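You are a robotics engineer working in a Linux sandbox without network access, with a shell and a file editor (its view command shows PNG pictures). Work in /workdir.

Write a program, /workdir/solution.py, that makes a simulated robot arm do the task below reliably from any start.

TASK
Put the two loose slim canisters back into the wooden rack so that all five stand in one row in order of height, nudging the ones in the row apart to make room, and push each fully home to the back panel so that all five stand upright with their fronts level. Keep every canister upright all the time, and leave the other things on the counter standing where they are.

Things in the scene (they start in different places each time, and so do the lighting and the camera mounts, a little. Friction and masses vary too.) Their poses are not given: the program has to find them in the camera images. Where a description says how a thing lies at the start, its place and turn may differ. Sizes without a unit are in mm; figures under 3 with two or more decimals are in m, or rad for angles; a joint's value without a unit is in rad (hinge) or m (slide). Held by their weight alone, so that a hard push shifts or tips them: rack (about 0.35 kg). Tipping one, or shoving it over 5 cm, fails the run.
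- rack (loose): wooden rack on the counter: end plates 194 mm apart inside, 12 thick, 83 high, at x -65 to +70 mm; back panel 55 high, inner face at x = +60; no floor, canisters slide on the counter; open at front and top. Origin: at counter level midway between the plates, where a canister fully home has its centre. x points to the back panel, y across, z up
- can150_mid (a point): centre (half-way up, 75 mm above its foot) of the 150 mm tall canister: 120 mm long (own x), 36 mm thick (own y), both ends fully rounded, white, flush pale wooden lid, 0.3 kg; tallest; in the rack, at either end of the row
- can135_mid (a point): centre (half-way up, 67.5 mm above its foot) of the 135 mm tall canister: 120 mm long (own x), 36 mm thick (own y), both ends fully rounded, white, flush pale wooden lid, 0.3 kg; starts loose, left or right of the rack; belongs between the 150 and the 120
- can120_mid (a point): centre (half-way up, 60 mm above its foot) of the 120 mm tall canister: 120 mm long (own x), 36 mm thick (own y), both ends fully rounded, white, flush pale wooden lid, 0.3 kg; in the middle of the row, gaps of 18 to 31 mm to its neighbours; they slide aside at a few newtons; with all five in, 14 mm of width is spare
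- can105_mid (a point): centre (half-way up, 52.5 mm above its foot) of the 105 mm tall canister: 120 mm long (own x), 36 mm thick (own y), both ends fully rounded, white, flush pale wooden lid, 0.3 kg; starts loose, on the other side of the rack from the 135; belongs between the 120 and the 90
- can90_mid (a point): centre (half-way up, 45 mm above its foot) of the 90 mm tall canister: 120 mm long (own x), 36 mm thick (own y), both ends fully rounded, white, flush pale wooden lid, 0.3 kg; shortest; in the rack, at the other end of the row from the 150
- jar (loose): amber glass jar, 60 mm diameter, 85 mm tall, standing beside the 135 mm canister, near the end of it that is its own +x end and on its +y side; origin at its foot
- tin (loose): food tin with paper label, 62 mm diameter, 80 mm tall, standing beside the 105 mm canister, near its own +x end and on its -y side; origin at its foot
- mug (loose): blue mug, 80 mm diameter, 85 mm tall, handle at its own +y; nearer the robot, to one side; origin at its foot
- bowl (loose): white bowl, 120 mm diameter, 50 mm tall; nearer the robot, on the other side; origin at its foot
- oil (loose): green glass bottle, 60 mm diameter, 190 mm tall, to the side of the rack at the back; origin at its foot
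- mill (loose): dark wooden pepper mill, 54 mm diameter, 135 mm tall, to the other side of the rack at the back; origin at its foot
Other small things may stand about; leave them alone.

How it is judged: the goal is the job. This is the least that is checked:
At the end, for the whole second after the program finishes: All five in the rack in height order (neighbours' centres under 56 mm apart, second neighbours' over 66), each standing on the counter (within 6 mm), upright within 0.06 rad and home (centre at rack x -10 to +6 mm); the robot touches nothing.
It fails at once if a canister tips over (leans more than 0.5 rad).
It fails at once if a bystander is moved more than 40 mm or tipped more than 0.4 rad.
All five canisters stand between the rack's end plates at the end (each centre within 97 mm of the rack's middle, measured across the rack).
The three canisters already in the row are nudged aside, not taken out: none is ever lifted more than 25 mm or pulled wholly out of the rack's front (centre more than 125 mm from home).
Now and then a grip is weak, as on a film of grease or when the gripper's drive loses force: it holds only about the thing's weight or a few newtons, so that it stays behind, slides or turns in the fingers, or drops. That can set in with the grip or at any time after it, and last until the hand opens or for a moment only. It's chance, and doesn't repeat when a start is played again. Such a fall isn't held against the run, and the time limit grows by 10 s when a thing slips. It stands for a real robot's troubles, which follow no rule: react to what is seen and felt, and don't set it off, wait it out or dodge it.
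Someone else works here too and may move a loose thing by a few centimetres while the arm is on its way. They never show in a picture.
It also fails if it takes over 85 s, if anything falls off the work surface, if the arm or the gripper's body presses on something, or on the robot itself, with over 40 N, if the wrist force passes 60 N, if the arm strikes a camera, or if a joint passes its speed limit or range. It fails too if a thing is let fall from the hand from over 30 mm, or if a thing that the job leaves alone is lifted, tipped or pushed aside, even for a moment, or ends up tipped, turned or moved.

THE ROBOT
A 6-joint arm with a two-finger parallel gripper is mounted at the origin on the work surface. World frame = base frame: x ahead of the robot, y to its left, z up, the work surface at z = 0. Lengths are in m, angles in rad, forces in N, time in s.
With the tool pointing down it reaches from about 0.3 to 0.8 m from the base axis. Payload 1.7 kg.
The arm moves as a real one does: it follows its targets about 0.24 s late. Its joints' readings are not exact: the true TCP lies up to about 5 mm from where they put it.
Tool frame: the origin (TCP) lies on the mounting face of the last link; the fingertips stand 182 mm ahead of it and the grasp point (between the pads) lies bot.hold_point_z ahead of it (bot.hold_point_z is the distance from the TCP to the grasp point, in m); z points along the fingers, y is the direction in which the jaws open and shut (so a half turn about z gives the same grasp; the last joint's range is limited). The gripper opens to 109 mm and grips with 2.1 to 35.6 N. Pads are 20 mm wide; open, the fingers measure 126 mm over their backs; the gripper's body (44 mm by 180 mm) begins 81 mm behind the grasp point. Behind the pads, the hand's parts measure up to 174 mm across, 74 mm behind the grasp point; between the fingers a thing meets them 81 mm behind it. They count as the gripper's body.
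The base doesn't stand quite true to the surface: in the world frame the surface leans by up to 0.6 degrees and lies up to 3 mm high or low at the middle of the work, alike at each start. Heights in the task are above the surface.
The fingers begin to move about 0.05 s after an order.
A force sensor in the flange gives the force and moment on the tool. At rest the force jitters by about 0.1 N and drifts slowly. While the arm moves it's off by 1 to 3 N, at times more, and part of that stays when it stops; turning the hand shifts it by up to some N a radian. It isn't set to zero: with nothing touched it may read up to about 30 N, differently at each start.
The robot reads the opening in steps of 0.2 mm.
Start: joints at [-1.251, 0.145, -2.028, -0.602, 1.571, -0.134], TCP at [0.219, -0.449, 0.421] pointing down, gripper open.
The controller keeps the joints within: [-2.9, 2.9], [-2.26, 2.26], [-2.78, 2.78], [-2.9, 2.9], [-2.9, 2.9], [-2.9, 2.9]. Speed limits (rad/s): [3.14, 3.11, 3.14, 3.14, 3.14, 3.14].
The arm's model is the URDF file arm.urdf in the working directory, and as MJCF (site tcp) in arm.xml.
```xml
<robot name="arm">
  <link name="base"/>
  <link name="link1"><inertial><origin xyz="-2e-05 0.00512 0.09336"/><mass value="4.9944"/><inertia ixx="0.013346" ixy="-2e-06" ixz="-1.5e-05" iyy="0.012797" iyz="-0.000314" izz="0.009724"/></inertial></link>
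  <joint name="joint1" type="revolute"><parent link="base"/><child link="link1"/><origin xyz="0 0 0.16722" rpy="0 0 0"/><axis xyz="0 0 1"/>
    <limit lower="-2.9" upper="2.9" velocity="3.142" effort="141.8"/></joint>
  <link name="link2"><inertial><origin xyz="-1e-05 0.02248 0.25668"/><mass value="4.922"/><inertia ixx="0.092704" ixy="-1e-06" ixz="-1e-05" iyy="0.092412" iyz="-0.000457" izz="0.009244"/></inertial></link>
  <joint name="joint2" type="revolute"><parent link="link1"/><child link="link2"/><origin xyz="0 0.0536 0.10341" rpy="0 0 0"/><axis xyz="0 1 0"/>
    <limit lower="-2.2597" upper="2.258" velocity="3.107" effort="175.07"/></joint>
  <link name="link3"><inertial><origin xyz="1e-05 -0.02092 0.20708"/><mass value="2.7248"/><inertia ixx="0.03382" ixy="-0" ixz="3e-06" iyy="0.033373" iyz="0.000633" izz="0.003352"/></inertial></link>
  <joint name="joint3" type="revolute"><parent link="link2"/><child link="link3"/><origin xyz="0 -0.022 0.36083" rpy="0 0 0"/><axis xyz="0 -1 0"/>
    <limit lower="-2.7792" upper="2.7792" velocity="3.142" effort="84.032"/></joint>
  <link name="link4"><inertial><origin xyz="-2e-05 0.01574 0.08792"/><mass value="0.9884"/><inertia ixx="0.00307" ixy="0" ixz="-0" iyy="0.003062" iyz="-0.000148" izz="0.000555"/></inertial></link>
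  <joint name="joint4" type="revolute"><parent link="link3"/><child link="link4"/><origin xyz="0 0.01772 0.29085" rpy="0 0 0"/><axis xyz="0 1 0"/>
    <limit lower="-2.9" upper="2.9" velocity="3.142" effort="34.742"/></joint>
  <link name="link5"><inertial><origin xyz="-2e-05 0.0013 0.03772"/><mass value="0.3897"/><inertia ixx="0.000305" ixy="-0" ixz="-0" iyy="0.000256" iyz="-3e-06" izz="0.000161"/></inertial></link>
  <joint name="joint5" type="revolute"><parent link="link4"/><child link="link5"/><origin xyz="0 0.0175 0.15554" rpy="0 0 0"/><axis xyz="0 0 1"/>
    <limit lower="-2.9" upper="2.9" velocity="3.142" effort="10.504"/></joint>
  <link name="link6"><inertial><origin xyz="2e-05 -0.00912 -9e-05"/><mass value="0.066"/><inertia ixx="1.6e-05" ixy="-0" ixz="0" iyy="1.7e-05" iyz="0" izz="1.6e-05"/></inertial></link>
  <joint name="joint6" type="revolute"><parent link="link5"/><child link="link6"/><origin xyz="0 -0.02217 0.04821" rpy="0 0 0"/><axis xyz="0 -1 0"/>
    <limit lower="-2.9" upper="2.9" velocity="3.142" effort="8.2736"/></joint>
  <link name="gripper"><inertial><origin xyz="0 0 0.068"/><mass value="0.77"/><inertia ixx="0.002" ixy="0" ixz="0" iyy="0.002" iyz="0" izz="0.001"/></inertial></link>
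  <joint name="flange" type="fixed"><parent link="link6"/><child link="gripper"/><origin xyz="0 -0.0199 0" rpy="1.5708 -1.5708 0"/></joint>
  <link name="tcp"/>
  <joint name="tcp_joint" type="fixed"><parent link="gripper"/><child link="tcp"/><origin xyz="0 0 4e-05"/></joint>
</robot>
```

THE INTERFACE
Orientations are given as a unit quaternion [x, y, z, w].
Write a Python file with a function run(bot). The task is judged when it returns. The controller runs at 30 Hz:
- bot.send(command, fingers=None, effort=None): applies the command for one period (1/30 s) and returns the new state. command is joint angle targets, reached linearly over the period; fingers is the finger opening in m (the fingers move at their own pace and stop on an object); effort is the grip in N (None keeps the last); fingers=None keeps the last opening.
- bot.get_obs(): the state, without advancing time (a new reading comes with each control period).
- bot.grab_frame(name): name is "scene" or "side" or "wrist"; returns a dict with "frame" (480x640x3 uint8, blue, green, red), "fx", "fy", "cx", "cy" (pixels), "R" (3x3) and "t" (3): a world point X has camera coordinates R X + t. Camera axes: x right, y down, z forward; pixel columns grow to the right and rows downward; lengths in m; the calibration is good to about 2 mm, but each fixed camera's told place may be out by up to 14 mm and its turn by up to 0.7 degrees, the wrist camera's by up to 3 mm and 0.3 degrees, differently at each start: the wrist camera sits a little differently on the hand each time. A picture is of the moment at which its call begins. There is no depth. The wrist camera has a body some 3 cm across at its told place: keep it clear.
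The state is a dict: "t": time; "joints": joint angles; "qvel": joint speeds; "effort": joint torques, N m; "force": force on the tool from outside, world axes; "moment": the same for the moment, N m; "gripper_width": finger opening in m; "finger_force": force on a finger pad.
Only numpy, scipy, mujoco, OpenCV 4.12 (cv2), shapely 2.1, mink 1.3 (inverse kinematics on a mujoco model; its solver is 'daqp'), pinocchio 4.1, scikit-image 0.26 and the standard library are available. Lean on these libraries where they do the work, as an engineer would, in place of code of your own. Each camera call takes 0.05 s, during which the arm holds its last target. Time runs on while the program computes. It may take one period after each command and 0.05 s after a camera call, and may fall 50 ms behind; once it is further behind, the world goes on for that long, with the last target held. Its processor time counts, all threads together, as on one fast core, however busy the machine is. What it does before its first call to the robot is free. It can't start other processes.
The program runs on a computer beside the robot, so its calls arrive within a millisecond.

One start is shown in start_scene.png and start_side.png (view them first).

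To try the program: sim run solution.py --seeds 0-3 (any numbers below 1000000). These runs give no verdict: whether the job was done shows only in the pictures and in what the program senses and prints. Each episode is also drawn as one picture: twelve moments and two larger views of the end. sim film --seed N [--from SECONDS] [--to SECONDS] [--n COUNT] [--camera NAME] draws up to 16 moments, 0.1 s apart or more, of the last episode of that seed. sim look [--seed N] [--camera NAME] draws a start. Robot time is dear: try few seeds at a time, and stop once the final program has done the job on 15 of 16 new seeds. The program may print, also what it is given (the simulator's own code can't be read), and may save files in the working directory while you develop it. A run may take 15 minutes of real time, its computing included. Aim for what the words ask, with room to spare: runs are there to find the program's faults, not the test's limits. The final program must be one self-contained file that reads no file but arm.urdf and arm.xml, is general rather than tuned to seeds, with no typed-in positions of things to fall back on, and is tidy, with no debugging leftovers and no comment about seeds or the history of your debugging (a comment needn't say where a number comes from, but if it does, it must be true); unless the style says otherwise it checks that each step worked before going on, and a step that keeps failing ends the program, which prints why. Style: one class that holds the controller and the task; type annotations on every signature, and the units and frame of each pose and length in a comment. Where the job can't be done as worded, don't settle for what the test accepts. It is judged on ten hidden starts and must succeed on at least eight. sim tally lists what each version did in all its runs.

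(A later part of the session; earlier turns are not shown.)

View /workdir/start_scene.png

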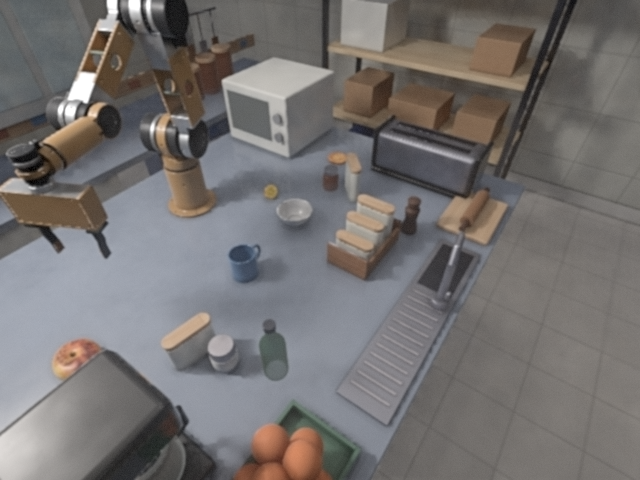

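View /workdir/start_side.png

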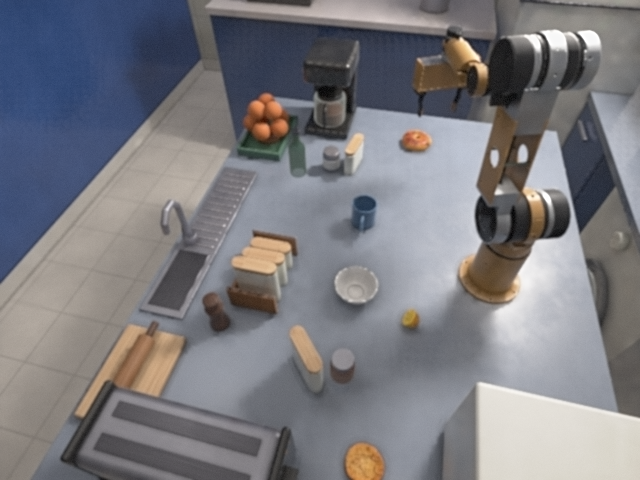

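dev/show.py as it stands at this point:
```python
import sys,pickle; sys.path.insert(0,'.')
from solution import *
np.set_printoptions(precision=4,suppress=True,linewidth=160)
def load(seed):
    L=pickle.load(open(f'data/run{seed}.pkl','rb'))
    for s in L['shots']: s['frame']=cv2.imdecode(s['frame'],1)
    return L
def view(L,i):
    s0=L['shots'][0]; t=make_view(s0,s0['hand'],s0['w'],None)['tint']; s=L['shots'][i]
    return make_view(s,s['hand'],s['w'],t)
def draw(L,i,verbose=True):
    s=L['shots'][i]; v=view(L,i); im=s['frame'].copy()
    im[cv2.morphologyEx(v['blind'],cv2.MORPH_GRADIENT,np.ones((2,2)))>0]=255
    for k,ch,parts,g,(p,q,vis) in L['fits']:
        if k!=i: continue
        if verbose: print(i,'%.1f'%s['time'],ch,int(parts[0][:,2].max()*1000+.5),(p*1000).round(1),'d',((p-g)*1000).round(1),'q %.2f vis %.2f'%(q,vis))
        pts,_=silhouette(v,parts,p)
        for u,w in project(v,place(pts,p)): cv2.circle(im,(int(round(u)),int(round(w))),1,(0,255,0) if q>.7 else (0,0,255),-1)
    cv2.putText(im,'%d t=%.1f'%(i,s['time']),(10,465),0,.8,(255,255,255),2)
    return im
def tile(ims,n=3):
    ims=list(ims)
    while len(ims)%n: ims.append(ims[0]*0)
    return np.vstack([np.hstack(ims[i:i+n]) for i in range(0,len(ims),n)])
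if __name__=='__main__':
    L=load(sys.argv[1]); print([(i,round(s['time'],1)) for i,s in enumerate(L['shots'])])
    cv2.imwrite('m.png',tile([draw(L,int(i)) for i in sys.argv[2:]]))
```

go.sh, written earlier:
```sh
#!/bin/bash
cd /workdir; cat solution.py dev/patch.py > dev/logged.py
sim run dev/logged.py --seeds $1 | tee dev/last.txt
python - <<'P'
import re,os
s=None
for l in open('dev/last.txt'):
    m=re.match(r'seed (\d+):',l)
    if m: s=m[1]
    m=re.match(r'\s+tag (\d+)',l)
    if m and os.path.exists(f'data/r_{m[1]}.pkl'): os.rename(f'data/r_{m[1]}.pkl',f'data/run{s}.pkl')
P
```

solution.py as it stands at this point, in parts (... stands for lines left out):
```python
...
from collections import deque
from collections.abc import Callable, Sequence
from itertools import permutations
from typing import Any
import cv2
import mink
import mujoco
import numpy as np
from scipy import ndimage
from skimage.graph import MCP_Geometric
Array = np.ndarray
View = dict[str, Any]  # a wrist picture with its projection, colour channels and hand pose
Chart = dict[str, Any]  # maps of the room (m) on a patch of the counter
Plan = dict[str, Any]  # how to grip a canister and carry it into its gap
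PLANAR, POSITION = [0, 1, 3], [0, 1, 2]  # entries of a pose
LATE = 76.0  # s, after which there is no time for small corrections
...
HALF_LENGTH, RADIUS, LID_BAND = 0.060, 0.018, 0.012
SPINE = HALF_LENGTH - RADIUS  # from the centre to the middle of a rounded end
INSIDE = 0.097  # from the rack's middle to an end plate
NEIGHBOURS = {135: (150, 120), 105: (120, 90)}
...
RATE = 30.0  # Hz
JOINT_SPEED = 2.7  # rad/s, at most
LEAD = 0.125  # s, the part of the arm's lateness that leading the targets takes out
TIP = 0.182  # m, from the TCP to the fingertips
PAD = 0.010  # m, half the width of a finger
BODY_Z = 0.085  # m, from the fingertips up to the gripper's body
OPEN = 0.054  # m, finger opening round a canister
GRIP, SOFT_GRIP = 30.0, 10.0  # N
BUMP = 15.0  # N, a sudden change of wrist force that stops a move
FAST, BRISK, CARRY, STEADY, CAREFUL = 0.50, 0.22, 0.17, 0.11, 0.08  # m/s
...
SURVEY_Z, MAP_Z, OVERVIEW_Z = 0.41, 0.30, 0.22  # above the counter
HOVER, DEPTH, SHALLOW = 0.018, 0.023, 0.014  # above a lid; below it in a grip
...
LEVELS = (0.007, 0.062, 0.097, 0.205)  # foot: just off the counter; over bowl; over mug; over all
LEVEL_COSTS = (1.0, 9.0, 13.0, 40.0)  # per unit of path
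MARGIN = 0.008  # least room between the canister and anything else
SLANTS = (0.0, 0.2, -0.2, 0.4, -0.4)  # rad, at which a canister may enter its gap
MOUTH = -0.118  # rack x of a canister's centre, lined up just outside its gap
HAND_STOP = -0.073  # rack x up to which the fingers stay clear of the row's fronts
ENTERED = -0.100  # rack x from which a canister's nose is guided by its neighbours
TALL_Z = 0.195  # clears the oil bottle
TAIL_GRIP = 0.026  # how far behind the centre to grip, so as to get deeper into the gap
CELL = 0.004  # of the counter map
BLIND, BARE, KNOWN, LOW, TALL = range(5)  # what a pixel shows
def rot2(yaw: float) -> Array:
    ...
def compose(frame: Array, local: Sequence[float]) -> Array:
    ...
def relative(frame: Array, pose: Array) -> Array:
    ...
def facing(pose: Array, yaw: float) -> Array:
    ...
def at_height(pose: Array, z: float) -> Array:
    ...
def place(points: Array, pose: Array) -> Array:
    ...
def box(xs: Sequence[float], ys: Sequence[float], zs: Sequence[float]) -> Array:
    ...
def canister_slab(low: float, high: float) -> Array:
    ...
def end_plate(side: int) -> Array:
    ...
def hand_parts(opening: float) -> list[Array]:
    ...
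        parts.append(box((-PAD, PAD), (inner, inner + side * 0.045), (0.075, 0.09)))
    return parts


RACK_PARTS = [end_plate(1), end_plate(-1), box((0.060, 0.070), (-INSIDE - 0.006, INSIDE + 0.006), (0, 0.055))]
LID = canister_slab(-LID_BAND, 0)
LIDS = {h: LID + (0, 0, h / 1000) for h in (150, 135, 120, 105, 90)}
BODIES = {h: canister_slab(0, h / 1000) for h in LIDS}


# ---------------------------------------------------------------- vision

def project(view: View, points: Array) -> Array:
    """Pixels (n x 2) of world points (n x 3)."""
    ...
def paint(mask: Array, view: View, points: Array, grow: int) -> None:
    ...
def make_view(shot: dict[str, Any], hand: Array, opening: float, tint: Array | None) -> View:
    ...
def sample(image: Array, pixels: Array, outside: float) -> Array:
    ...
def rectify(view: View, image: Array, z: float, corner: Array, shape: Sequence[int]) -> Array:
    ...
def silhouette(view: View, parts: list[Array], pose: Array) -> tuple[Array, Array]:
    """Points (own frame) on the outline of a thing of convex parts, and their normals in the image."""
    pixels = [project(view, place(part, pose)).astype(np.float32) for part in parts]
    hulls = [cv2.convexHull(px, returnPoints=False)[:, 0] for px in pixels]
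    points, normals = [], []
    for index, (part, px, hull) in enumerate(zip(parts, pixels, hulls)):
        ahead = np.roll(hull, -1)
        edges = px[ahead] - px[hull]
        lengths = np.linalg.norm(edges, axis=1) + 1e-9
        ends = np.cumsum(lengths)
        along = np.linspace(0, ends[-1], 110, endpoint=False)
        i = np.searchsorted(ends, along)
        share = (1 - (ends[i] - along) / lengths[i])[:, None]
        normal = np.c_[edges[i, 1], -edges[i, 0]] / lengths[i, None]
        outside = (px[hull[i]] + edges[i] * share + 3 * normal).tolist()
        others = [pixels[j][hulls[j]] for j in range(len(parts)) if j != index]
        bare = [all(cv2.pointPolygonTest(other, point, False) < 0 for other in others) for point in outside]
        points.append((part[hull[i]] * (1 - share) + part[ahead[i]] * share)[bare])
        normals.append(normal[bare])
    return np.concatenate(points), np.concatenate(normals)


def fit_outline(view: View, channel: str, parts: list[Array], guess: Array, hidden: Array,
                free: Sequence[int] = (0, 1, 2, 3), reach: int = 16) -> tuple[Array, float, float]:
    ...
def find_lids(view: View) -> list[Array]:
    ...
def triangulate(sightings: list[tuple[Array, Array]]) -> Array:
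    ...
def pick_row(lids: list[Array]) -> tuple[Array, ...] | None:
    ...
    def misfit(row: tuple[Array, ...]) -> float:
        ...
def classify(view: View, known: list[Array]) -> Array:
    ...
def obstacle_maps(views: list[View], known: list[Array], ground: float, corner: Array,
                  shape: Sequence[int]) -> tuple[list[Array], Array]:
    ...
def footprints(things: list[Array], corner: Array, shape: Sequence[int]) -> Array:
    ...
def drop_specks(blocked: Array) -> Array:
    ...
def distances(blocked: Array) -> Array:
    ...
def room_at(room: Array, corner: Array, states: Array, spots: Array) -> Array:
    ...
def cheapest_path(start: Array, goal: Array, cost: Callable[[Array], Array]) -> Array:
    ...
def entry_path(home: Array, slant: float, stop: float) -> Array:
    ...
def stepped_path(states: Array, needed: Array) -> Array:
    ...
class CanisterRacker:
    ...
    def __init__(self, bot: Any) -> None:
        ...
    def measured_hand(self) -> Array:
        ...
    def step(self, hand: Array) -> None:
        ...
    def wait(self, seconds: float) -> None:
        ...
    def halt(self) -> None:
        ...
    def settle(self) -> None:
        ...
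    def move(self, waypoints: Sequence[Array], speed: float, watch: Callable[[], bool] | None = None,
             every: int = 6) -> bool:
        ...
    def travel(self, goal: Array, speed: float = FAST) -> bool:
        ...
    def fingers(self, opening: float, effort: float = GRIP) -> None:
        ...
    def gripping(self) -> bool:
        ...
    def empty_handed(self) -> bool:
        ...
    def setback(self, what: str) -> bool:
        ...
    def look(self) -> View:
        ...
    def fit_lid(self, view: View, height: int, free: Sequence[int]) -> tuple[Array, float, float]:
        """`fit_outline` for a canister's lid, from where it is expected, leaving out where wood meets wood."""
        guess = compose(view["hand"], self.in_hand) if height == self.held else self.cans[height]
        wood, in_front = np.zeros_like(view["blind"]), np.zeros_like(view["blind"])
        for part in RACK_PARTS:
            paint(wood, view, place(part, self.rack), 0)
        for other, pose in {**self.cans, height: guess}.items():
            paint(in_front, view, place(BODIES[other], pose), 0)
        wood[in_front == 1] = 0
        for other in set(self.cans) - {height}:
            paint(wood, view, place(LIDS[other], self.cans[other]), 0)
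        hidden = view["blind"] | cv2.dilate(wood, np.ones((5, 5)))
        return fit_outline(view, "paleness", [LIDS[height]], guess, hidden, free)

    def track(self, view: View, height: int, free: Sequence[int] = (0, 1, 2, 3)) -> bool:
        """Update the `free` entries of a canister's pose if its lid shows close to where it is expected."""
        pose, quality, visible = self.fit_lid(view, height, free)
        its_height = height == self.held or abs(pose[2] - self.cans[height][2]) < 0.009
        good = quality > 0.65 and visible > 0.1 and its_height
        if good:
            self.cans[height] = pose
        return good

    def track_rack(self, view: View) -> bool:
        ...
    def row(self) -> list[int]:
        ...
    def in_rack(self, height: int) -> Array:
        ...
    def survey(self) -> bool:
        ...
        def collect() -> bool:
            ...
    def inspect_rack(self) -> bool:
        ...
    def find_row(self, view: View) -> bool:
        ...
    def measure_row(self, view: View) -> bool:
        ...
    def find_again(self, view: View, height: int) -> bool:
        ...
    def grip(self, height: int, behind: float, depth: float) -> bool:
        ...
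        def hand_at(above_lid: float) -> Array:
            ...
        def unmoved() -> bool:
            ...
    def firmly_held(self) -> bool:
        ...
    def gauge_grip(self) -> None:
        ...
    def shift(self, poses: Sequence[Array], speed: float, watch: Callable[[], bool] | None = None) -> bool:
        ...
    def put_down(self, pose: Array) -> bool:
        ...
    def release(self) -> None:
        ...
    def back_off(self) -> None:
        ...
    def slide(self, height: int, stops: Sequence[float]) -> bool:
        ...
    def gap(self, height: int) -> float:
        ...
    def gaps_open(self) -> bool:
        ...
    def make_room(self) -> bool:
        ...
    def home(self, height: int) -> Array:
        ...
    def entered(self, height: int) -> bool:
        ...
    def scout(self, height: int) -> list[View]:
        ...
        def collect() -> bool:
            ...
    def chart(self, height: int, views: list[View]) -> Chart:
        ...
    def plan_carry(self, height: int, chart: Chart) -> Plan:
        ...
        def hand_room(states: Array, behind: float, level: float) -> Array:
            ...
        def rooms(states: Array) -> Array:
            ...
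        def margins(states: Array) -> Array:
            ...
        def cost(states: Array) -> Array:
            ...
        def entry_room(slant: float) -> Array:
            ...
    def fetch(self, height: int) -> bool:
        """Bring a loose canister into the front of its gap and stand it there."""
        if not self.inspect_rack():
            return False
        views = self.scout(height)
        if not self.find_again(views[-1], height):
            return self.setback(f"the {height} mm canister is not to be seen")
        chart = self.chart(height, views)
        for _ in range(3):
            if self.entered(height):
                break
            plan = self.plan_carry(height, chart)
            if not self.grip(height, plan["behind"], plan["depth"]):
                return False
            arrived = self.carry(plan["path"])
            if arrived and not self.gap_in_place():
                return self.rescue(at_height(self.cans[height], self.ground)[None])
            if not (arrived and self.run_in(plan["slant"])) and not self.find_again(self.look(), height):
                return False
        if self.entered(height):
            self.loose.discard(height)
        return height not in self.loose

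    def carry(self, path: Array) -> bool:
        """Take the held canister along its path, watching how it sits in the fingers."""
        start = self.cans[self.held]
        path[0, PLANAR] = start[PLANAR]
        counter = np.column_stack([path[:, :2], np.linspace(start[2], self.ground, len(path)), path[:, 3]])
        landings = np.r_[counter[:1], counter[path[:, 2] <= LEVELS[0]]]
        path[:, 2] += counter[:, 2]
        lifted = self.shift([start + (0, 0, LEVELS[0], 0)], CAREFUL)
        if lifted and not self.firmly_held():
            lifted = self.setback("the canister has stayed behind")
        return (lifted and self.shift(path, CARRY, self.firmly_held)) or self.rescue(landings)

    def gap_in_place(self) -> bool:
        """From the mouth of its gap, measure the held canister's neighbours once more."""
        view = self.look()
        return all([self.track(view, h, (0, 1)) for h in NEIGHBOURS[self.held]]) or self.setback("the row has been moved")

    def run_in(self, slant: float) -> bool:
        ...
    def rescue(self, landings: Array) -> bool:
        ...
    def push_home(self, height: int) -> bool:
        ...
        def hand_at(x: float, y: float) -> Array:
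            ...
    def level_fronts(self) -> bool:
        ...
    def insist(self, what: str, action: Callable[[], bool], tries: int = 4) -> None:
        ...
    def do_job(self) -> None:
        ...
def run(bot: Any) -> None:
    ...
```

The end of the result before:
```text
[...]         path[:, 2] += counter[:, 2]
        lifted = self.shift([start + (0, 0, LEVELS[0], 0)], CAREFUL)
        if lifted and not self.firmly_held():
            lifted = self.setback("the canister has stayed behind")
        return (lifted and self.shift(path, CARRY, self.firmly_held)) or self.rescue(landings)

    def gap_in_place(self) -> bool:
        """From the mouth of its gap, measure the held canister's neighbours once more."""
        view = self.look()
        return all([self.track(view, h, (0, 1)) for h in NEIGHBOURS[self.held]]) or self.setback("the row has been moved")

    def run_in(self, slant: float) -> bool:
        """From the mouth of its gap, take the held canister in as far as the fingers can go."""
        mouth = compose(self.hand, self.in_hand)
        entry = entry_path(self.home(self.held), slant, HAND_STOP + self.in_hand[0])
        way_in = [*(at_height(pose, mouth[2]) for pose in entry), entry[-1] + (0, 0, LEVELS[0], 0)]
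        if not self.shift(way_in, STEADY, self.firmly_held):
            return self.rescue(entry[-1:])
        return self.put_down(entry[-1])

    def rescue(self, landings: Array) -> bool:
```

```bash
cd /workdir && cat > /tmp/e5.py <<'EOF'
exec(open('dev/ed.py').read())
between("""            arrived = self.carry(plan["path"])""","        if self.entered(height):\n            self.loose",'''            path, landings = self.lay_out(plan["path"])
            if not self.carry(path):
                self.rescue(landings)
            elif not self.gap_in_place():
                return self.rescue(landings)
            elif self.run_in(plan["slant"]):
                break
            if not self.find_again(self.look(), height):
                return False
''')
between("    def carry(self","    def gap_in_place",'''    def lay_out(self, path: Array) -> tuple[Array, Array]:
        """A planned path as world poses from where the held canister stands, and the free places along it."""
        start = self.cans[self.held]
        counter = np.column_stack([path[:, :2], np.linspace(start[2], self.ground, len(path)), path[:, 3]])
        counter[0] = start
        return counter + path * (0, 0, 1, 0), np.r_[counter[:1], counter[path[:, 2] <= LEVELS[0]]]

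    def carry(self, path: Array) -> bool:
        """Lift the held canister and take it through world poses, watching how it sits in the fingers."""
        if not self.shift([self.cans[self.held] + (0, 0, LEVELS[0], 0)], CAREFUL):
            return False
        if not self.firmly_held():
            return self.setback("the canister has stayed behind")
        return self.shift(path, CARRY, self.firmly_held)

''')
save()
EOF
python /tmp/e5.py; dev/go.sh 8,11,14,15,16,17 | grep -v "drawn\|done: \(find\|push\)\|printed\|tag"
```

```text
seed 8: ran (42.89 s, 1.38 s of it while the program computed)
  peaks (forces smoothed over 0.04 s; joint_speed as a share of its limit): {'wrist_N': 5.31, 'joint_speed': 0.4}
      5.6 rack [565.9  11.1   6.6 115.3] 150:(-2.7 -60.5 1) 120:(-2.3 -0.1 -9) 90:(0.0 59.2 1) skew 0.0 reach 70.0
      17.5 rack [566.1  10.7   3.2 113.6] 150:(0.0 -78.0 3) 120:(-0.2 -0.1 -3) 90:(-2.3 77.9 -4) skew 1.1 reach 70.0
    17.5 s: done: make room in the row
      17.5 rack [566.1  10.7   3.2 113.4] 150:(0.0 -78.1 4) 120:(-0.2 -0.1 -4) 90:(-2.4 78.0 -8) skew 1.1 reach 70.0
      20.0 plan 0.09s 135 n 47 levels [0.007, 0.062, 0.097] raised 6 0.0 0.026 0.023
    31.3 s: done: fetch the 135 mm canister
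    34.7 s: the 135 mm canister does not go in
    36.6 s: the 135 mm canister has been moved
    38.2 s: the 135 mm canister has been moved
    39.9 s: the 135 mm canister has been moved
    Stopped: could not push the 135 mm canister home in 4 tries
    end 40.6
seed 11: ran (67.61 s, 1.77 s of it while the program computed)
  peaks (forces smoothed over 0.04 s; joint_speed as a share of its limit): {'wrist_N': 8.94, 'joint_speed': 0.4}
      6.3 rack [ 566.7 -120.1    1.4 -215.1] 150:(-2.6 63.9 2) 120:(-0.5 2.2 2) 90:(-1.8 -60.6 -1) skew 0.0 reach 70.0
      18.4 rack [ 566.3 -122.3    1.6 -215.4] 150:(0.7 78.1 0) 120:(0.5 0.8 4) 90:(-2.6 -78.0 4) skew -0.7 reach 70.0
    18.4 s: done: make room in the row
      18.5 rack [ 566.2 -122.2    1.6 -215.6] 150:(0.7 78.1 1) 120:(0.5 0.7 3) 90:(-2.6 -78.1 5) skew -0.7 reach 70.0
      21.4 plan 0.15s 135 n 37 levels [0.007] raised 0 0.0 0.026 0.023
    31.4 s: done: fetch the 135 mm canister
      41.1 plan 0.20s 105 n 57 levels [0.007, 0.062] raised 13 -0.2 0.0 0.023
    54.7 s: done: fetch the 105 mm canister
      65.0 rack [ 566.5 -122.2    1.6 -215.4] 150:(0.2 78.0 2) 135:(-0.0 37.8 -11) 120:(0.3 0.5 -1) 105:(0.2 -40.9 -16) 90:(-0.6 -78.3 -13) skew -0.7 reach 66.3
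    65.0 s: done: level the fronts
    end 65.0
seed 14: ran (56.89 s, 1.81 s of it while the program computed)
  peaks (forces smoothed over 0.04 s; joint_speed as a share of its limit): {'wrist_N': 4.6, 'joint_speed': 0.58}
      5.9 rack [601.2  81.5   3.6 150.3] 150:(-1.4 61.0 -2) 120:(-1.9 1.3 -2) 90:(-1.8 -58.1 -1) skew 0.0 reach 70.0
      17.7 rack [601.1  80.8   4.9 151.4] 150:(0.6 77.0 -3) 120:(1.3 -0.4 -3) 90:(-0.5 -78.5 2) skew -0.5 reach 70.0
    17.7 s: done: make room in the row
      17.7 rack [601.1  80.8   4.9 151.5] 150:(0.5 77.0 -3) 120:(1.1 -0.4 -4) 90:(-0.5 -78.4 0) skew -0.5 reach 70.0
      20.4 plan 0.11s 105 n 34 levels [0.007] raised 0 0.0 0.026 0.023
    29.9 s: done: fetch the 105 mm canister
      38.4 plan 0.13s 135 n 38 levels [0.007] raised 0 0.0 0.026 0.023
    47.8 s: done: fetch the 135 mm canister
      54.1 rack [601.3  80.8   4.9 150.6] 150:(0.3 77.1 -2) 135:(-0.1 37.8 -7) 120:(0.7 -0.9 -4) 105:(-0.0 -41.4 -13) 90:(-1.0 -79.3 8) skew -0.4 reach 68.2
    54.1 s: done: level the fronts
    end 54.1
seed 15: ran (60.19 s, 1.61 s of it while the program computed)
  peaks (forces smoothed over 0.04 s; joint_speed as a share of its limit): {'wrist_N': 4.25, 'joint_speed': 0.46}
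      6.0 rack [ 595.1  -14.2   -2.9 -209.4] 150:(-5.3 63.6 -12) 120:(-5.6 7.5 -2) 90:(-5.4 -54.5 5) skew 0.0 reach 70.0
      17.6 rack [ 593.8  -14.9    6.3 -206.8] 150:(1.3 77.0 -11) 120:(1.1 -0.6 -6) 90:(-1.0 -78.4 -2) skew 3.0 reach 70.0
    17.6 s: done: make room in the row
      17.7 rack [ 593.8  -14.9    6.3 -206.8] 150:(1.2 77.1 -12) 120:(1.0 -0.6 -5) 90:(-1.0 -78.4 -2) skew 3.0 reach 70.0
      MOVED 105 [-7. -5.  6. -9.]
      21.0 plan 0.15s 105 n 39 levels [0.007] raised 0 0.0 0.026 0.023
    31.7 s: done: fetch the 105 mm canister
      MOVED 135 [ 4. -7.  5.  3.]
      40.6 plan 0.21s 135 n 36 levels [0.007] raised 0 0.0 0.026 0.023
    50.9 s: done: fetch the 135 mm canister
      57.7 rack [ 593.8  -14.9    6.3 -206.8] 150:(1.2 77.1 -11) 135:(-0.3 38.7 4) 120:(0.8 -0.9 -4) 105:(-0.3 -39.6 -8) 90:(-1.2 -79.1 -7) skew 3.1 reach 69.6
    57.7 s: done: level the fronts
    end 57.7
seed 16: ran (73.28 s, 2.18 s of it while the program computed)
  peaks (forces smoothed over 0.04 s; joint_speed as a share of its limit): {'wrist_N': 10.27, 'joint_speed': 0.4}
      6.2 rack [574.2 -86.8   4.1 -74.3] 150:(-1.1 58.6 1) 120:(-3.1 3.3 2) 90:(-3.4 -58.0 -2) skew 0.0 reach 70.0
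      18.6 rack [573.8 -88.2   4.7 -72.8] 150:(0.8 77.4 -0) 120:(1.0 0.1 2) 90:(-3.3 -77.9 2) skew 0.6 reach 70.0
    18.6 s: done: make room in the row
      18.6 rack [573.8 -88.2   4.7 -73. ] 150:(0.8 77.4 0) 120:(0.9 0.1 2) 90:(-3.3 -77.8 2) skew 0.6 reach 70.0
      21.2 plan 0.14s 105 n 45 levels [0.007, 0.097] raised 18 -0.2 0.0 0.023
    28.1 s: the canister is not where it should be
    31.3 s: the 105 mm canister had to be put down
      31.3 plan 0.06s 105 n 37 levels [0.007] raised 0 -0.2 0.026 0.023
    41.0 s: done: fetch the 105 mm canister
      50.0 plan 0.13s 135 n 44 levels [0.007] raised 0 0.0 0.026 0.023
    60.2 s: done: fetch the 135 mm canister
      70.2 rack [573.8 -88.2   4.7 -73.5] 150:(0.7 77.4 -0) 135:(-0.5 37.8 -18) 120:(0.9 -0.7 -7) 105:(-0.8 -39.4 -14) 90:(-1.6 -78.7 -6) skew 0.9 reach 68.1
    70.2 s: done: level the fronts
    end 70.2
seed 17: ran (67.79 s, 1.79 s of it while the program computed)
  peaks (forces smoothed over 0.04 s; joint_speed as a share of its limit): {'wrist_N': 4.7, 'joint_speed': 0.4}
      6.4 rack [ 606.1 -156.1    3.2  -67.4] 150:(-2.5 61.7 -3) 120:(-1.7 -0.8 -2) 90:(-4.2 -55.9 -2) skew 0.0 reach 70.0
      18.1 rack [ 605.6 -157.7    5.2  -66.9] 150:(-0.3 78.2 -5) 120:(0.7 0.1 -4) 90:(-3.5 -77.7 7) skew 0.8 reach 70.0
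    18.1 s: done: make room in the row
      18.1 rack [ 605.7 -157.7    5.2  -67. ] 150:(-0.3 78.2 -6) 120:(0.6 0.1 -4) 90:(-3.5 -77.7 6) skew 0.8 reach 70.0
      20.7 plan 0.16s 135 n 42 levels [0.007] raised 0 0.0 0.026 0.023
    31.9 s: done: fetch the 135 mm canister
    38.3 s: the rack and its row are not to be made out
      38.3 rack [ 605.7 -157.7    5.2  -67. ] 150:(-0.3 78.2 -6) 135:(-0.0 37.0 -18) 120:(0.3 -0.9 -4) 90:(-3.5 -77.7 6) skew 1.0 reach 71.3
      42.5 plan 0.20s 105 n 67 levels [0.007] raised 0 0.4 0.026 0.023
    55.1 s: done: fetch the 105 mm canister
    64.7 s: the rack and its row are not to be made out
      64.7 rack [ 605.5 -157.5    6.3  -68.2] 150:(-0.1 77.2 -5) 135:(0.1 36.3 -20) 120:(0.0 -0.9 -11) 105:(0.0 -41.5 0) 90:(-0.6 -77.8 -3) skew 0.8 reach 71.4
      65.3 rack [ 605.7 -157.5    6.3  -67.5] 150:(-0.3 77.3 -4) 135:(0.1 36.4 -17) 120:(1.0 -0.8 -11) 105:(-0.7 -42.1 -30) 90:(-0.8 -77.9 -9) skew 0.8 reach 71.4
    65.3 s: done: level the fronts
    end 65.3
6 run
```

```bash
cd /workdir && python - <<'EOF'
import sys; sys.path.insert(0,'dev')
from show import *
L=load(8); a=[i for i,s in enumerate(L['shots']) if 30<s['time']<37]; print(a)
ims=[draw(L,i) for i in a[-3:]]
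L=load(17); a=[i for i,s in enumerate(L['shots']) if 38<s['time']<39 or 64<s['time']<65]; print(a)
ims+=[draw(L,i) for i in a[:3]]
cv2.imwrite('m.png',tile(ims))
EOF
```

View /workdir/m.png

```text
[76, 77, 78, 79, 80]
78 32.8 paleness 135 [521.1 -34.    3.2 121.9] d [-2.9 -0.8  0.   8.3] q 0.89 vis 0.67
79 34.7 paleness 135 [556.7 -28.7   3.2 126. ] d [-1.9  1.   0.  12.6] q 0.41 vis 0.45
80 36.6 paleness 135 [556.2 -27.5   3.2 165.7] d [-2.4  2.2  0.  52.3] q 0.53 vis 0.54
[78, 79, 136]
78 38.3 paleness 150 [610.6 -79.6   5.2 -72.9] d [ 0.8 -0.6  0.  -0.1] q 0.93 vis 0.95
78 38.3 paleness 135 [ 608.1 -120.8    5.2  -85.3] d [ -0.    0.2   0.  -18.3] q 0.99 vis 0.92
78 38.3 paleness 120 [ 606.3 -157.8    5.2  -78.7] d [ 0.4  0.8  0.  -8. ] q 0.63 vis 0.85
78 38.3 paleness 90 [ 597.  -235.     5.2  -60.6] d [ 0.  -0.   0.   0.1] q 1.00 vis 0.49
78 38.3 paleness 0 [ 597.3 -235.3   98.   -64.3] d [ -5.6  -0.7 -22.  -64.3] q 1.00 vis 1.00
78 38.3 paleness 0 [610.5 -78.8 154.  -72.7] d [ 11.6 -24.2  34.  -72.7] q 0.94 vis 1.00
78 38.3 paleness 0 [598.1 -47.8 111.1 -63.7] d [  1.4  -9.7  17.1 -63.7] q 0.45 vis 1.00
78 38.3 paleness 0 [610.5 -79.  154.3 -72.4] d [  9.1  -5.3   4.3 -72.4] q 0.93 vis 1.00
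78 38.3 paleness 0 [ 605.4 -163.   124.3 2939.3] d [-1.5 -0.4  4.3  7.2] q 0.27 vis 1.00
78 38.3 paleness 0 [ 600.3 -153.6  105.3 3047.7] d [ -5.1   3.   11.3 115.6] q 0.55 vis 1.00
78 38.3 paleness 0 [ 606.3 -164.1  127.5 2933.3] d [ -2.2   5.5 -22.5   1.2] q 0.29 vis 1.00
78 38.3 paleness 0 [ 652.9 -104.2  125.9 1464.1] d [ 2.  -5.6  5.9 -1.9] q 0.31 vis 1.00
78 38.3 paleness 0 [ 659.   -84.5   96.6 1472.1] d [5.3 1.9 2.6 6. ] q 0.29 vis 1.00
78 38.3 paleness 0 [ 646.7 -124.8  156.8 1463.1] d [ -0.9 -12.    6.8  -2.9] q 0.40 vis 1.00
78 38.3 paleness 0 [ 563.1  -95.7  123.2 1637.5] d [ -3.8  -5.    3.2 -38. ] q 0.22 vis 1.00
78 38.3 paleness 0 [ 557.1  -75.4   94.8 1693.3] d [-4.4  2.2  0.8 17.7] q 0.23 vis 1.00
78 38.3 paleness 0 [ 571.3 -118.6  155.8 1611.4] d [ -1.7 -12.9   5.8 -64.1] q 0.33 vis 1.00
78 38.3 paleness 150 [610.5 -80.1   6.  -72.1] d [ 0.  -1.3  0.   0.5] q 0.91 vis 0.96
78 38.3 paleness 135 [ 608.1 -121.1    6.   -87.1] d [-0.2 -0.5  0.  -0. ] q 0.98 vis 0.90
78 38.3 paleness 120 [ 606.5 -157.9    6.   -78.4] d [ 0.5  0.4  0.  -6.1] q 0.64 vis 0.81
78 38.3 paleness 90 [ 597.1 -235.     6.   -61.8] d [-0.2  0.3  0.   2.6] q 1.00 vis 0.49
79 38.9 paleness 150 [610.6 -79.7   5.2 -72.7] d [ 0.  -0.1  0.   0.2] q 0.92 vis 0.96
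79 38.9 paleness 135 [ 608.1 -120.8    5.2  -84.2] d [ 0.  -0.   0.   1.1] q 0.99 vis 0.92
79 38.9 paleness 120 [ 606.3 -157.8    5.2  -79.9] d [ 0.4  0.8  0.  -9.2] q 0.60 vis 0.85
79 38.9 paleness 90 [ 597.  -235.     5.2  -59.6] d [ 0. -0.  0.  1.] q 1.00 vis 0.49
79 38.9 paleness 0 [ 597.3 -235.3   98.   -64. ] d [ -6.   -1.8 -22.  -64. ] q 1.00 vis 1.00
79 38.9 paleness 0 [609.9 -76.6 151.  -69.1] d [ 10.7 -23.1  31.  -69.1] q 0.74 vis 1.00
79 38.9 paleness 0 [597.9 -46.5 109.1 -64.7] d [  0.8  -9.6  15.1 -64.7] q 0.43 vis 1.00
79 38.9 paleness 0 [610.5 -79.3 154.7 -71.6] d [  8.8  -6.6   4.7 -71.6] q 0.93 vis 1.00
79 38.9 paleness 0 [ 606.2 -157.6  124.4 3064.3] d [ -1.    3.9   4.4 132.2] q 0.65 vis 1.00
79 38.9 paleness 0 [ 602.6 -155.2  112.8 3055. ] d [ -3.3   0.2  18.8 122.9] q 0.60 vis 1.00
79 38.9 paleness 0 [ 606.2 -157.6  124.4 3062.8] d [ -2.6  10.9 -25.6 130.6] q 0.66 vis 1.00
79 38.9 paleness 0 [ 653.1 -103.8  125.3 1462.4] d [ 1.8 -6.3  5.3 -3.6] q 0.32 vis 1.00
79 38.9 paleness 0 [ 658.8  -85.6   98.1 1472.2] d [ 4.6 -0.4  4.1  6.1] q 0.30 vis 1.00
79 38.9 paleness 0 [ 646.7 -124.8  156.9 1462.4] d [ -1.2 -13.1   6.9  -3.7] q 0.39 vis 1.00
79 38.9 paleness 0 [ 562.8  -97.3  125.3 1617.1] d [ -0.4  -3.7   5.3 -58.4] q 0.23 vis 1.00
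79 38.9 paleness 0 [ 554.   -77.5   96.9 1601.5] d [ -3.6   3.3   2.9 -74. ] q 0.24 vis 1.00
79 38.9 paleness 0 [ 571.5 -119.   156.4 1608.9] d [  1.7 -10.8   6.4 -66.6] q 0.32 vis 1.00
79 38.9 paleness 150 [610.7 -80.4   6.3 -72.9] d [ 0.1 -1.1  0.  -1.3] q 0.88 vis 0.96
79 38.9 paleness 135 [ 608.3 -121.2    6.3  -84.2] d [ 0.  -0.4  0.   1.7] q 0.98 vis 0.91
79 38.9 paleness 120 [ 606.6 -158.     6.3  -79.6] d [ 0.5  0.6  0.  -7.3] q 0.67 vis 0.76
79 38.9 paleness 90 [ 597.2 -235.     6.3  -60.7] d [-0.1  0.3  0.   3.3] q 1.00 vis 0.49
79 38.9 warmth 83 [ 605.5 -157.5    6.3  -68.2] d [ 0.6 12.2  0.   0.5] q 0.88 vis 0.34
79 38.9 warmth 83 [ 605.5 -157.5    6.3  -68.2] d [0.2 6.2 0.  0.5] q 0.88 vis 0.34
79 38.9 warmth 83 [ 605.5 -157.5    6.3  -68.2] d [-0.2  0.2  0.   0.5] q 0.88 vis 0.34
79 38.9 warmth 83 [ 605.5 -157.5    6.3  -68.2] d [-0.7 -5.8  0.   0.5] q 0.88 vis 0.34
79 38.9 warmth 83 [ 606.1 -149.4    6.3  -70. ] d [-0.4 -3.7  0.  -1.3] q 0.62 vis 0.20
136 64.7 paleness 150 [610.7 -80.4   6.3 -73.1] d [ 0.   0.   0.  -0.2] q 0.88 vis 0.96
136 64.7 paleness 135 [ 608.1 -121.2    6.3  -88.2] d [-0.2 -0.   0.  -4. ] q 0.98 vis 0.89
136 64.7 paleness 120 [ 606.6 -158.4    6.3  -77.5] d [ 1.1 -0.1  0.   2.1] q 0.63 vis 0.82
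136 64.7 paleness 105 [ 601.9 -202.6    6.3 -173.3] d [  -0.8   -3.7    0.  -105.1] q 0.60 vis 0.56
136 64.7 paleness 90 [ 599.6 -235.     6.3  -71.1] d [-0.7 -0.8  0.  -3. ] q 1.00 vis 0.12
136 64.7 paleness 0 [ 603.2 -234.7  108.5  -74.6] d [ -2.4   0.5 -11.5 -74.6] q 0.52 vis 1.00
136 64.7 paleness 0 [ 599.5 -235.7   96.2  -77.2] d [ -4.6   0.6   2.2 -77.2] q 0.66 vis 1.00
136 64.7 paleness 0 [ 610.7 -232.3  135.8  -71.3] d [  3.3   1.6 -14.2 -71.3] q 0.39 vis 1.00
136 64.7 paleness 0 [610.4 -78.8 153.9 -71. ] d [ 12.8 -23.6  33.9 -71. ] q 0.92 vis 1.00
136 64.7 paleness 0 [598.1 -47.6 110.2 -64.4] d [  2.8  -8.7  16.2 -64.4] q 0.44 vis 1.00
136 64.7 paleness 0 [610.5 -79.1 154.4 -71.8] d [ 10.2  -5.1   4.4 -71.8] q 0.93 vis 1.00
136 64.7 paleness 0 [ 645.9 -196.8  103.4 1431.7] d [  0.3   2.4 -16.6 -34.3] q 0.38 vis 1.00
136 64.7 paleness 0 [ 646.  -196.7  102.9 1432.2] d [ -2.    0.1   8.9 -33.9] q 0.37 vis 1.00
136 64.7 paleness 0 [ 640.6 -198.8  153.  1503.8] d [-2.3  3.   3.  37.7] q 0.35 vis 1.00
136 64.7 paleness 0 [ 652.6 -105.5  127.6 1463.5] d [-1.1 -6.4  7.6 -2.6] q 0.31 vis 1.00
136 64.7 paleness 0 [ 658.4  -86.9   99.3 1468.4] d [1.6 0.2 5.3 2.3] q 0.29 vis 1.00
136 64.7 paleness 0 [ 646.6 -125.1  157.3 1460.9] d [ -3.5 -12.1   7.3  -5.2] q 0.38 vis 1.00
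136 64.7 paleness 0 [ 559.1 -190.4  102.7 1595.8] d [ -6.5   4.7 -17.3 -79.7] q 0.34 vis 1.00
136 64.7 paleness 0 [ 559.  -190.4  102.4 1595.7] d [ -1.2   2.1   8.4 -79.8] q 0.35 vis 1.00
136 64.7 paleness 0 [ 567.3 -198.6  130.1 1607.8] d [ -4.6  -0.3 -19.9 -67.8] q 0.25 vis 1.00
136 64.7 paleness 0 [ 602.2 -198.5  110.2 3057.7] d [ -3.5   4.6  -9.8 125.6] q 0.93 vis 1.00
136 64.7 paleness 0 [ 602.2 -198.5  110.2 3057.7] d [ -1.9   2.7  16.2 125.6] q 0.93 vis 1.00
136 64.7 paleness 0 [ 602.2 -198.5  110.3 3057.4] d [ -5.2   6.9 -39.7 125.3] q 0.90 vis 1.00
136 64.7 paleness 150 [610.6 -79.4   4.8 -72.6] d [ 0.1 -0.3  0.  -0.8] q 0.94 vis 0.96
136 64.7 paleness 135 [ 608.  -120.8    4.8  -82.8] d [ 0.2 -0.4  0.  12.6] q 0.97 vis 0.72
136 64.7 paleness 120 [ 606.2 -158.1    4.8  -79. ] d [ 1.2 -0.6  0.   7.8] q 0.69 vis 0.85
136 64.7 paleness 105 [ 601.4 -202.6    4.8 -176.4] d [ -0.8  -4.    0.  -92.5] q 0.51 vis 0.55
136 64.7 paleness 90 [ 599.1 -235.6    4.8  -84.3] d [ 0.5 -1.5  0.  -6. ] q 1.00 vis 0.13
```

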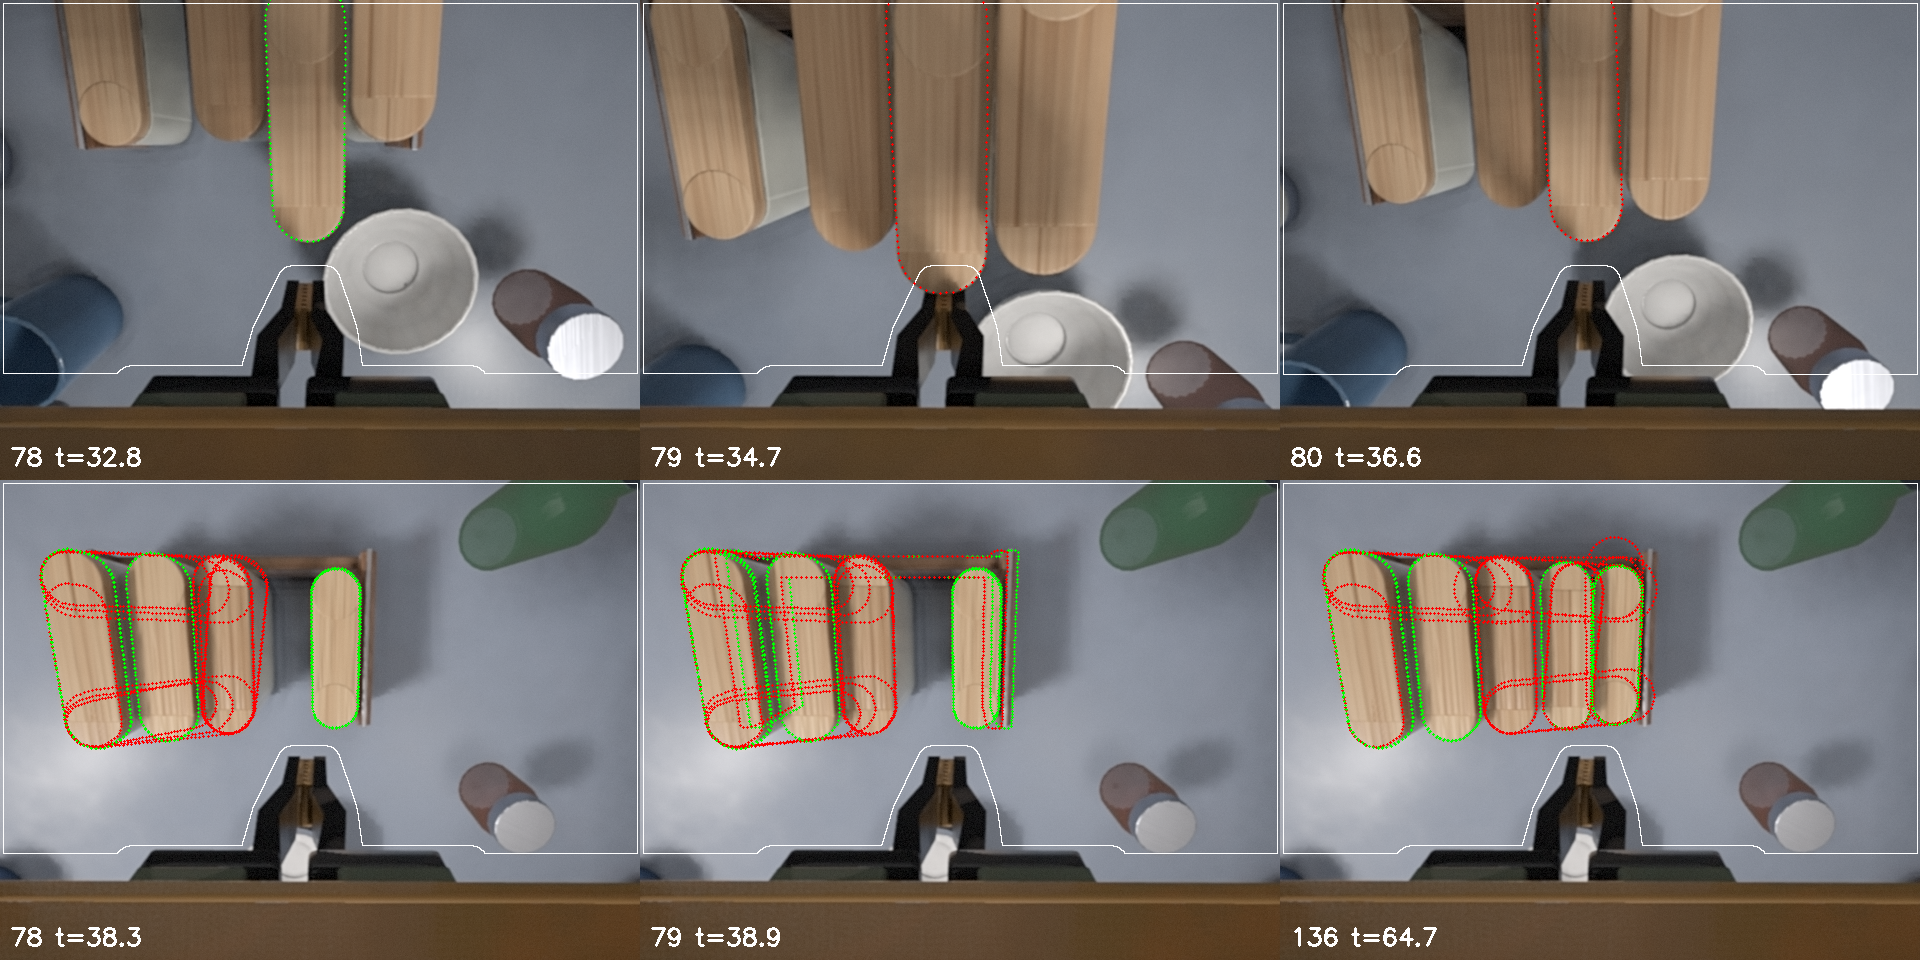

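```bash
cd /workdir && cat > /tmp/e6.py <<'EOF'
exec(open('dev/ed.py').read())
rep("""            paint(wood, view, place(LIDS[other], self.cans[other]), 0)
""","""            paint(wood, view, place(LIDS[other], self.cans[other]), 0)
            paint(wood, view, place(CREVICES + (0, 0, other / 1000), self.cans[other]), 0)
""")
rep("""BODIES = {""","""CREVICES = box((-SPINE - 0.003, SPINE + 0.003), (-RADIUS - 0.007, RADIUS + 0.007), (-LID_BAND, 0))  # beside a lid
BODIES = {""")
rep("ends[-1], 110, endpoint","ends[-1], 140, endpoint")
rep("good = quality > 0.65 and visible > 0.1 and its_height","good = quality > 0.65 and visible > 0.08 and its_height")
save()
EOF
python /tmp/e6.py; cat > dev/replay.py <<'EOF'
import sys; sys.path.insert(0,'dev')
from show import *
class B:
    def get_obs(s): return {'joints':np.zeros(6)}
for seed in sys.argv[1:]:
    L=load(seed); r=CanisterRacker(B()); vs={}
    log=np.array(L['log'])
    for k,ch,parts,g,(p,q,vis) in L['fits']:
        h=int(parts[0][:,2].max()*1000+.5); t=L['shots'][k]['time']
        if ch=='warmth':
            if q>.7: r.rack=p
            continue
        if h==0 or t<4.5: continue
        held=log[np.searchsorted(log[:,0],t)-1,16]
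        r.cans[h]=g
        if t>17 and abs(relative(r.rack,g)[1])<.1 and relative(r.rack,g)[0]>-.09 and held!=h:
            if k not in vs: vs={k:view(L,k)}
            v=dict(vs[k]); free=[i for i in range(4) if p[i]!=g[i]]
            rel=relative(v['hand'],g); push=abs(rel[0]-.07)<.006 and rel[2]+h/1000>0.008 and abs(rel[1])<.01
            if push: v['blind']=v['blind'].copy(); v['blind'][3:-3,3:-3]=0
            p2,q2,v2=r.fit_lid(v,h,free)
            d=relative(p,p2)*1000
            if push or q<.75 or q2<.8 or v2<.12 or np.abs(d[:2]).max()>.8: print(seed,k,'%.1f'%t,h,'PUSH %.1f'%(relative(v['hand'],p2)[0]*1e3) if push else '','q %.2f->%.2f vis %.2f->%.2f'%(q,q2,vis,v2),d.round(1))
        if q>.65: r.cans[h]=p
EOF
python dev/replay.py 8 9 10 11 12 13 14 15 16 17
```

```text
8 68 28.1 120  q 0.81->0.76 vis 0.48->0.48 [-0.1 -0.   0.   0. ]
8 79 34.7 135 PUSH 67.6 q 0.41->0.94 vis 0.45->0.24 [ -0.3  -1.3   0.  -32. ]
8 80 36.6 135  q 0.53->1.00 vis 0.54->0.25 [ -0.1  -1.6   0.  -40.7]
8 81 38.2 135  q 0.51->1.00 vis 0.54->0.24 [ -0.1  -1.8   0.  -44.3]
8 82 39.9 135  q 0.48->1.00 vis 0.55->0.24 [ -0.   -1.    0.  -23.7]
9 73 34.5 105 PUSH 69.1 q 0.91->0.83 vis 0.43->0.21 [ -0.4  -1.1   0.  -23.4]
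9 132 60.5 135 PUSH 68.8 q 0.98->0.90 vis 0.44->0.21 [ -0.4  -2.5   0.  -56.6]
9 135 71.5 90  q 1.00->1.00 vis 0.46->0.11 [ 0.  -0.2  0.   5.1]
10 66 32.8 105 PUSH 66.9 q 1.00->0.91 vis 0.72->0.24 [-0.   0.1  0.   1.4]
10 67 35.8 90  q 1.00->1.00 vis 0.48->0.10 [-0.   1.1  0.  12.2]
10 111 51.9 135 PUSH 67.5 q 0.99->0.90 vis 0.71->0.22 [-0.4 -0.1  0.  -7. ]
10 113 59.4 120  q 0.96->0.93 vis 0.87->0.21 [ 0.   0.9  0.  16.1]
10 113 59.4 90  q 1.00->1.00 vis 0.47->0.09 [ 0.   1.3  0.  11.8]
11 73 34.8 135 PUSH 66.4 q 1.00->0.92 vis 0.46->0.26 [-0.3  1.1  0.  27. ]
11 131 58.5 105 PUSH 66.1 q 1.00->0.90 vis 0.45->0.22 [-0.3  1.7  0.  41.1]
11 132 61.1 90  q 0.91->0.76 vis 0.20->0.15 [-0.   0.2  0.   3.5]
12 70 35.3 135 PUSH 70.1 q 0.77->0.94 vis 0.55->0.22 [-0.2  1.1  0.  18.8]
12 71 38.7 135  q 0.68->0.79 vis 0.93->0.27 [-0.3 -0.   0.  -1. ]
12 115 55.6 105 PUSH 70.7 q 0.97->0.93 vis 0.58->0.21 [-0.1 -0.1  0.  -9.9]
12 116 58.0 90  q 1.00->1.00 vis 0.44->0.10 [0.  0.3 0.  0.3]
12 117 61.9 120  q 0.74->0.93 vis 0.79->0.20 [-0.   0.7  0.  18.4]
12 117 61.9 90  q 1.00->1.00 vis 0.46->0.11 [ 0.1  0.6  0.  -0.4]
13 69 32.4 120  q 0.58->1.00 vis 0.24->0.24 [-0. -0.  0.  0.]
13 90 42.9 120  q 0.65->1.00 vis 0.24->0.24 [-0. -0.  0.  0.]
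13 97 48.8 105 PUSH 69.2 q 1.00->0.87 vis 0.45->0.22 [-0.5  1.   0.  21.8]
13 98 51.7 90  q 0.80->1.00 vis 0.50->0.14 [ 0.2  2.3  0.  23. ]
13 142 67.9 135 PUSH 69.3 q 0.79->0.84 vis 0.71->0.23 [-0.4  1.8  0.  44. ]
13 144 75.0 120  q 0.97->0.87 vis 0.85->0.22 [-0.   0.9  0.  16.4]
13 144 75.0 90  q 0.75->1.00 vis 0.54->0.11 [0.2 1.4 0.  0.8]
14 69 33.2 105 PUSH 68.0 q 1.00->0.94 vis 0.45->0.24 [-0.   0.   0.   0.1]
14 70 35.8 90  q 0.77->1.00 vis 0.47->0.12 [ 0.1  1.8  0.  14.9]
14 111 51.1 135 PUSH 68.2 q 1.00->0.94 vis 0.45->0.23 [-0.   0.3  0.   6. ]
15 74 35.0 105 PUSH 69.6 q 1.00->0.94 vis 0.66->0.23 [ -0.1  -0.9   0.  -20.6]
15 75 37.5 90  q 0.98->1.00 vis 0.47->0.12 [0.1 1.  0.  5.5]
15 121 54.3 135 PUSH 69.6 q 1.00->0.94 vis 0.68->0.24 [ -0.   -0.9   0.  -22.7]
15 122 57.7 90  q 1.00->1.00 vis 0.46->0.29 [ 0.1  1.4  0.  14. ]
16 93 44.4 105 PUSH 67.6 q 1.00->0.91 vis 0.45->0.24 [-0.6  1.   0.  29.9]
16 94 46.9 90  q 0.97->1.00 vis 0.53->0.14 [0.  0.9 0.  8.9]
16 137 63.5 135 PUSH 67.7 q 1.00->0.88 vis 0.55->0.24 [-0.4  0.7  0.  19.5]
16 139 70.2 90  q 1.00->1.00 vis 0.55->0.17 [-0.1  0.8  0.   4.3]
17 77 35.3 135 PUSH 70.7 q 0.83->0.84 vis 0.54->0.22 [-0.6  1.5  0.  36.7]
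17 78 38.3 120  q 0.63->0.94 vis 0.85->0.51 [-0.1  0.1  0.  -2.1]
17 78 38.3 120  q 0.64->0.94 vis 0.81->0.51 [-0.1  0.   0.  -2.2]
17 79 38.9 120  q 0.60->0.93 vis 0.85->0.50 [-0.  0.  0. -1.]
17 79 38.9 120  q 0.67->0.92 vis 0.76->0.53 [-0.2  0.   0.  -1.6]
17 134 58.4 105 PUSH 71.0 q 0.69->0.90 vis 0.44->0.22 [-0.5  1.8  0.  44.5]
17 135 60.8 90  q 0.92->1.00 vis 0.22->0.11 [  0.   -0.7   0.  -18.3]
17 136 64.7 120  q 0.63->0.92 vis 0.82->0.19 [-0.1 -0.   0.   2.4]
17 136 64.7 105  q 0.60->1.00 vis 0.56->0.14 [-0.3  4.3  0.  98.9]
17 136 64.7 120  q 0.69->0.88 vis 0.85->0.19 [-0.   1.2  0.  21. ]
17 136 64.7 105  q 0.51->1.00 vis 0.55->0.16 [-0.2  3.9  0.  87.8]
17 137 65.3 150  q 0.84->0.79 vis 0.97->0.66 [ 0.6  0.1  0.  -2.9]
17 137 65.3 120  q 0.67->0.89 vis 0.85->0.19 [-0.1  1.3  0.  25.5]
17 137 65.3 105  q 1.00->1.00 vis 0.56->0.16 [ 0.1  1.1  0.  17.6]
17 137 65.3 90  q 1.00->1.00 vis 0.13->0.11 [-0.   0.3  0.   1.9]
```

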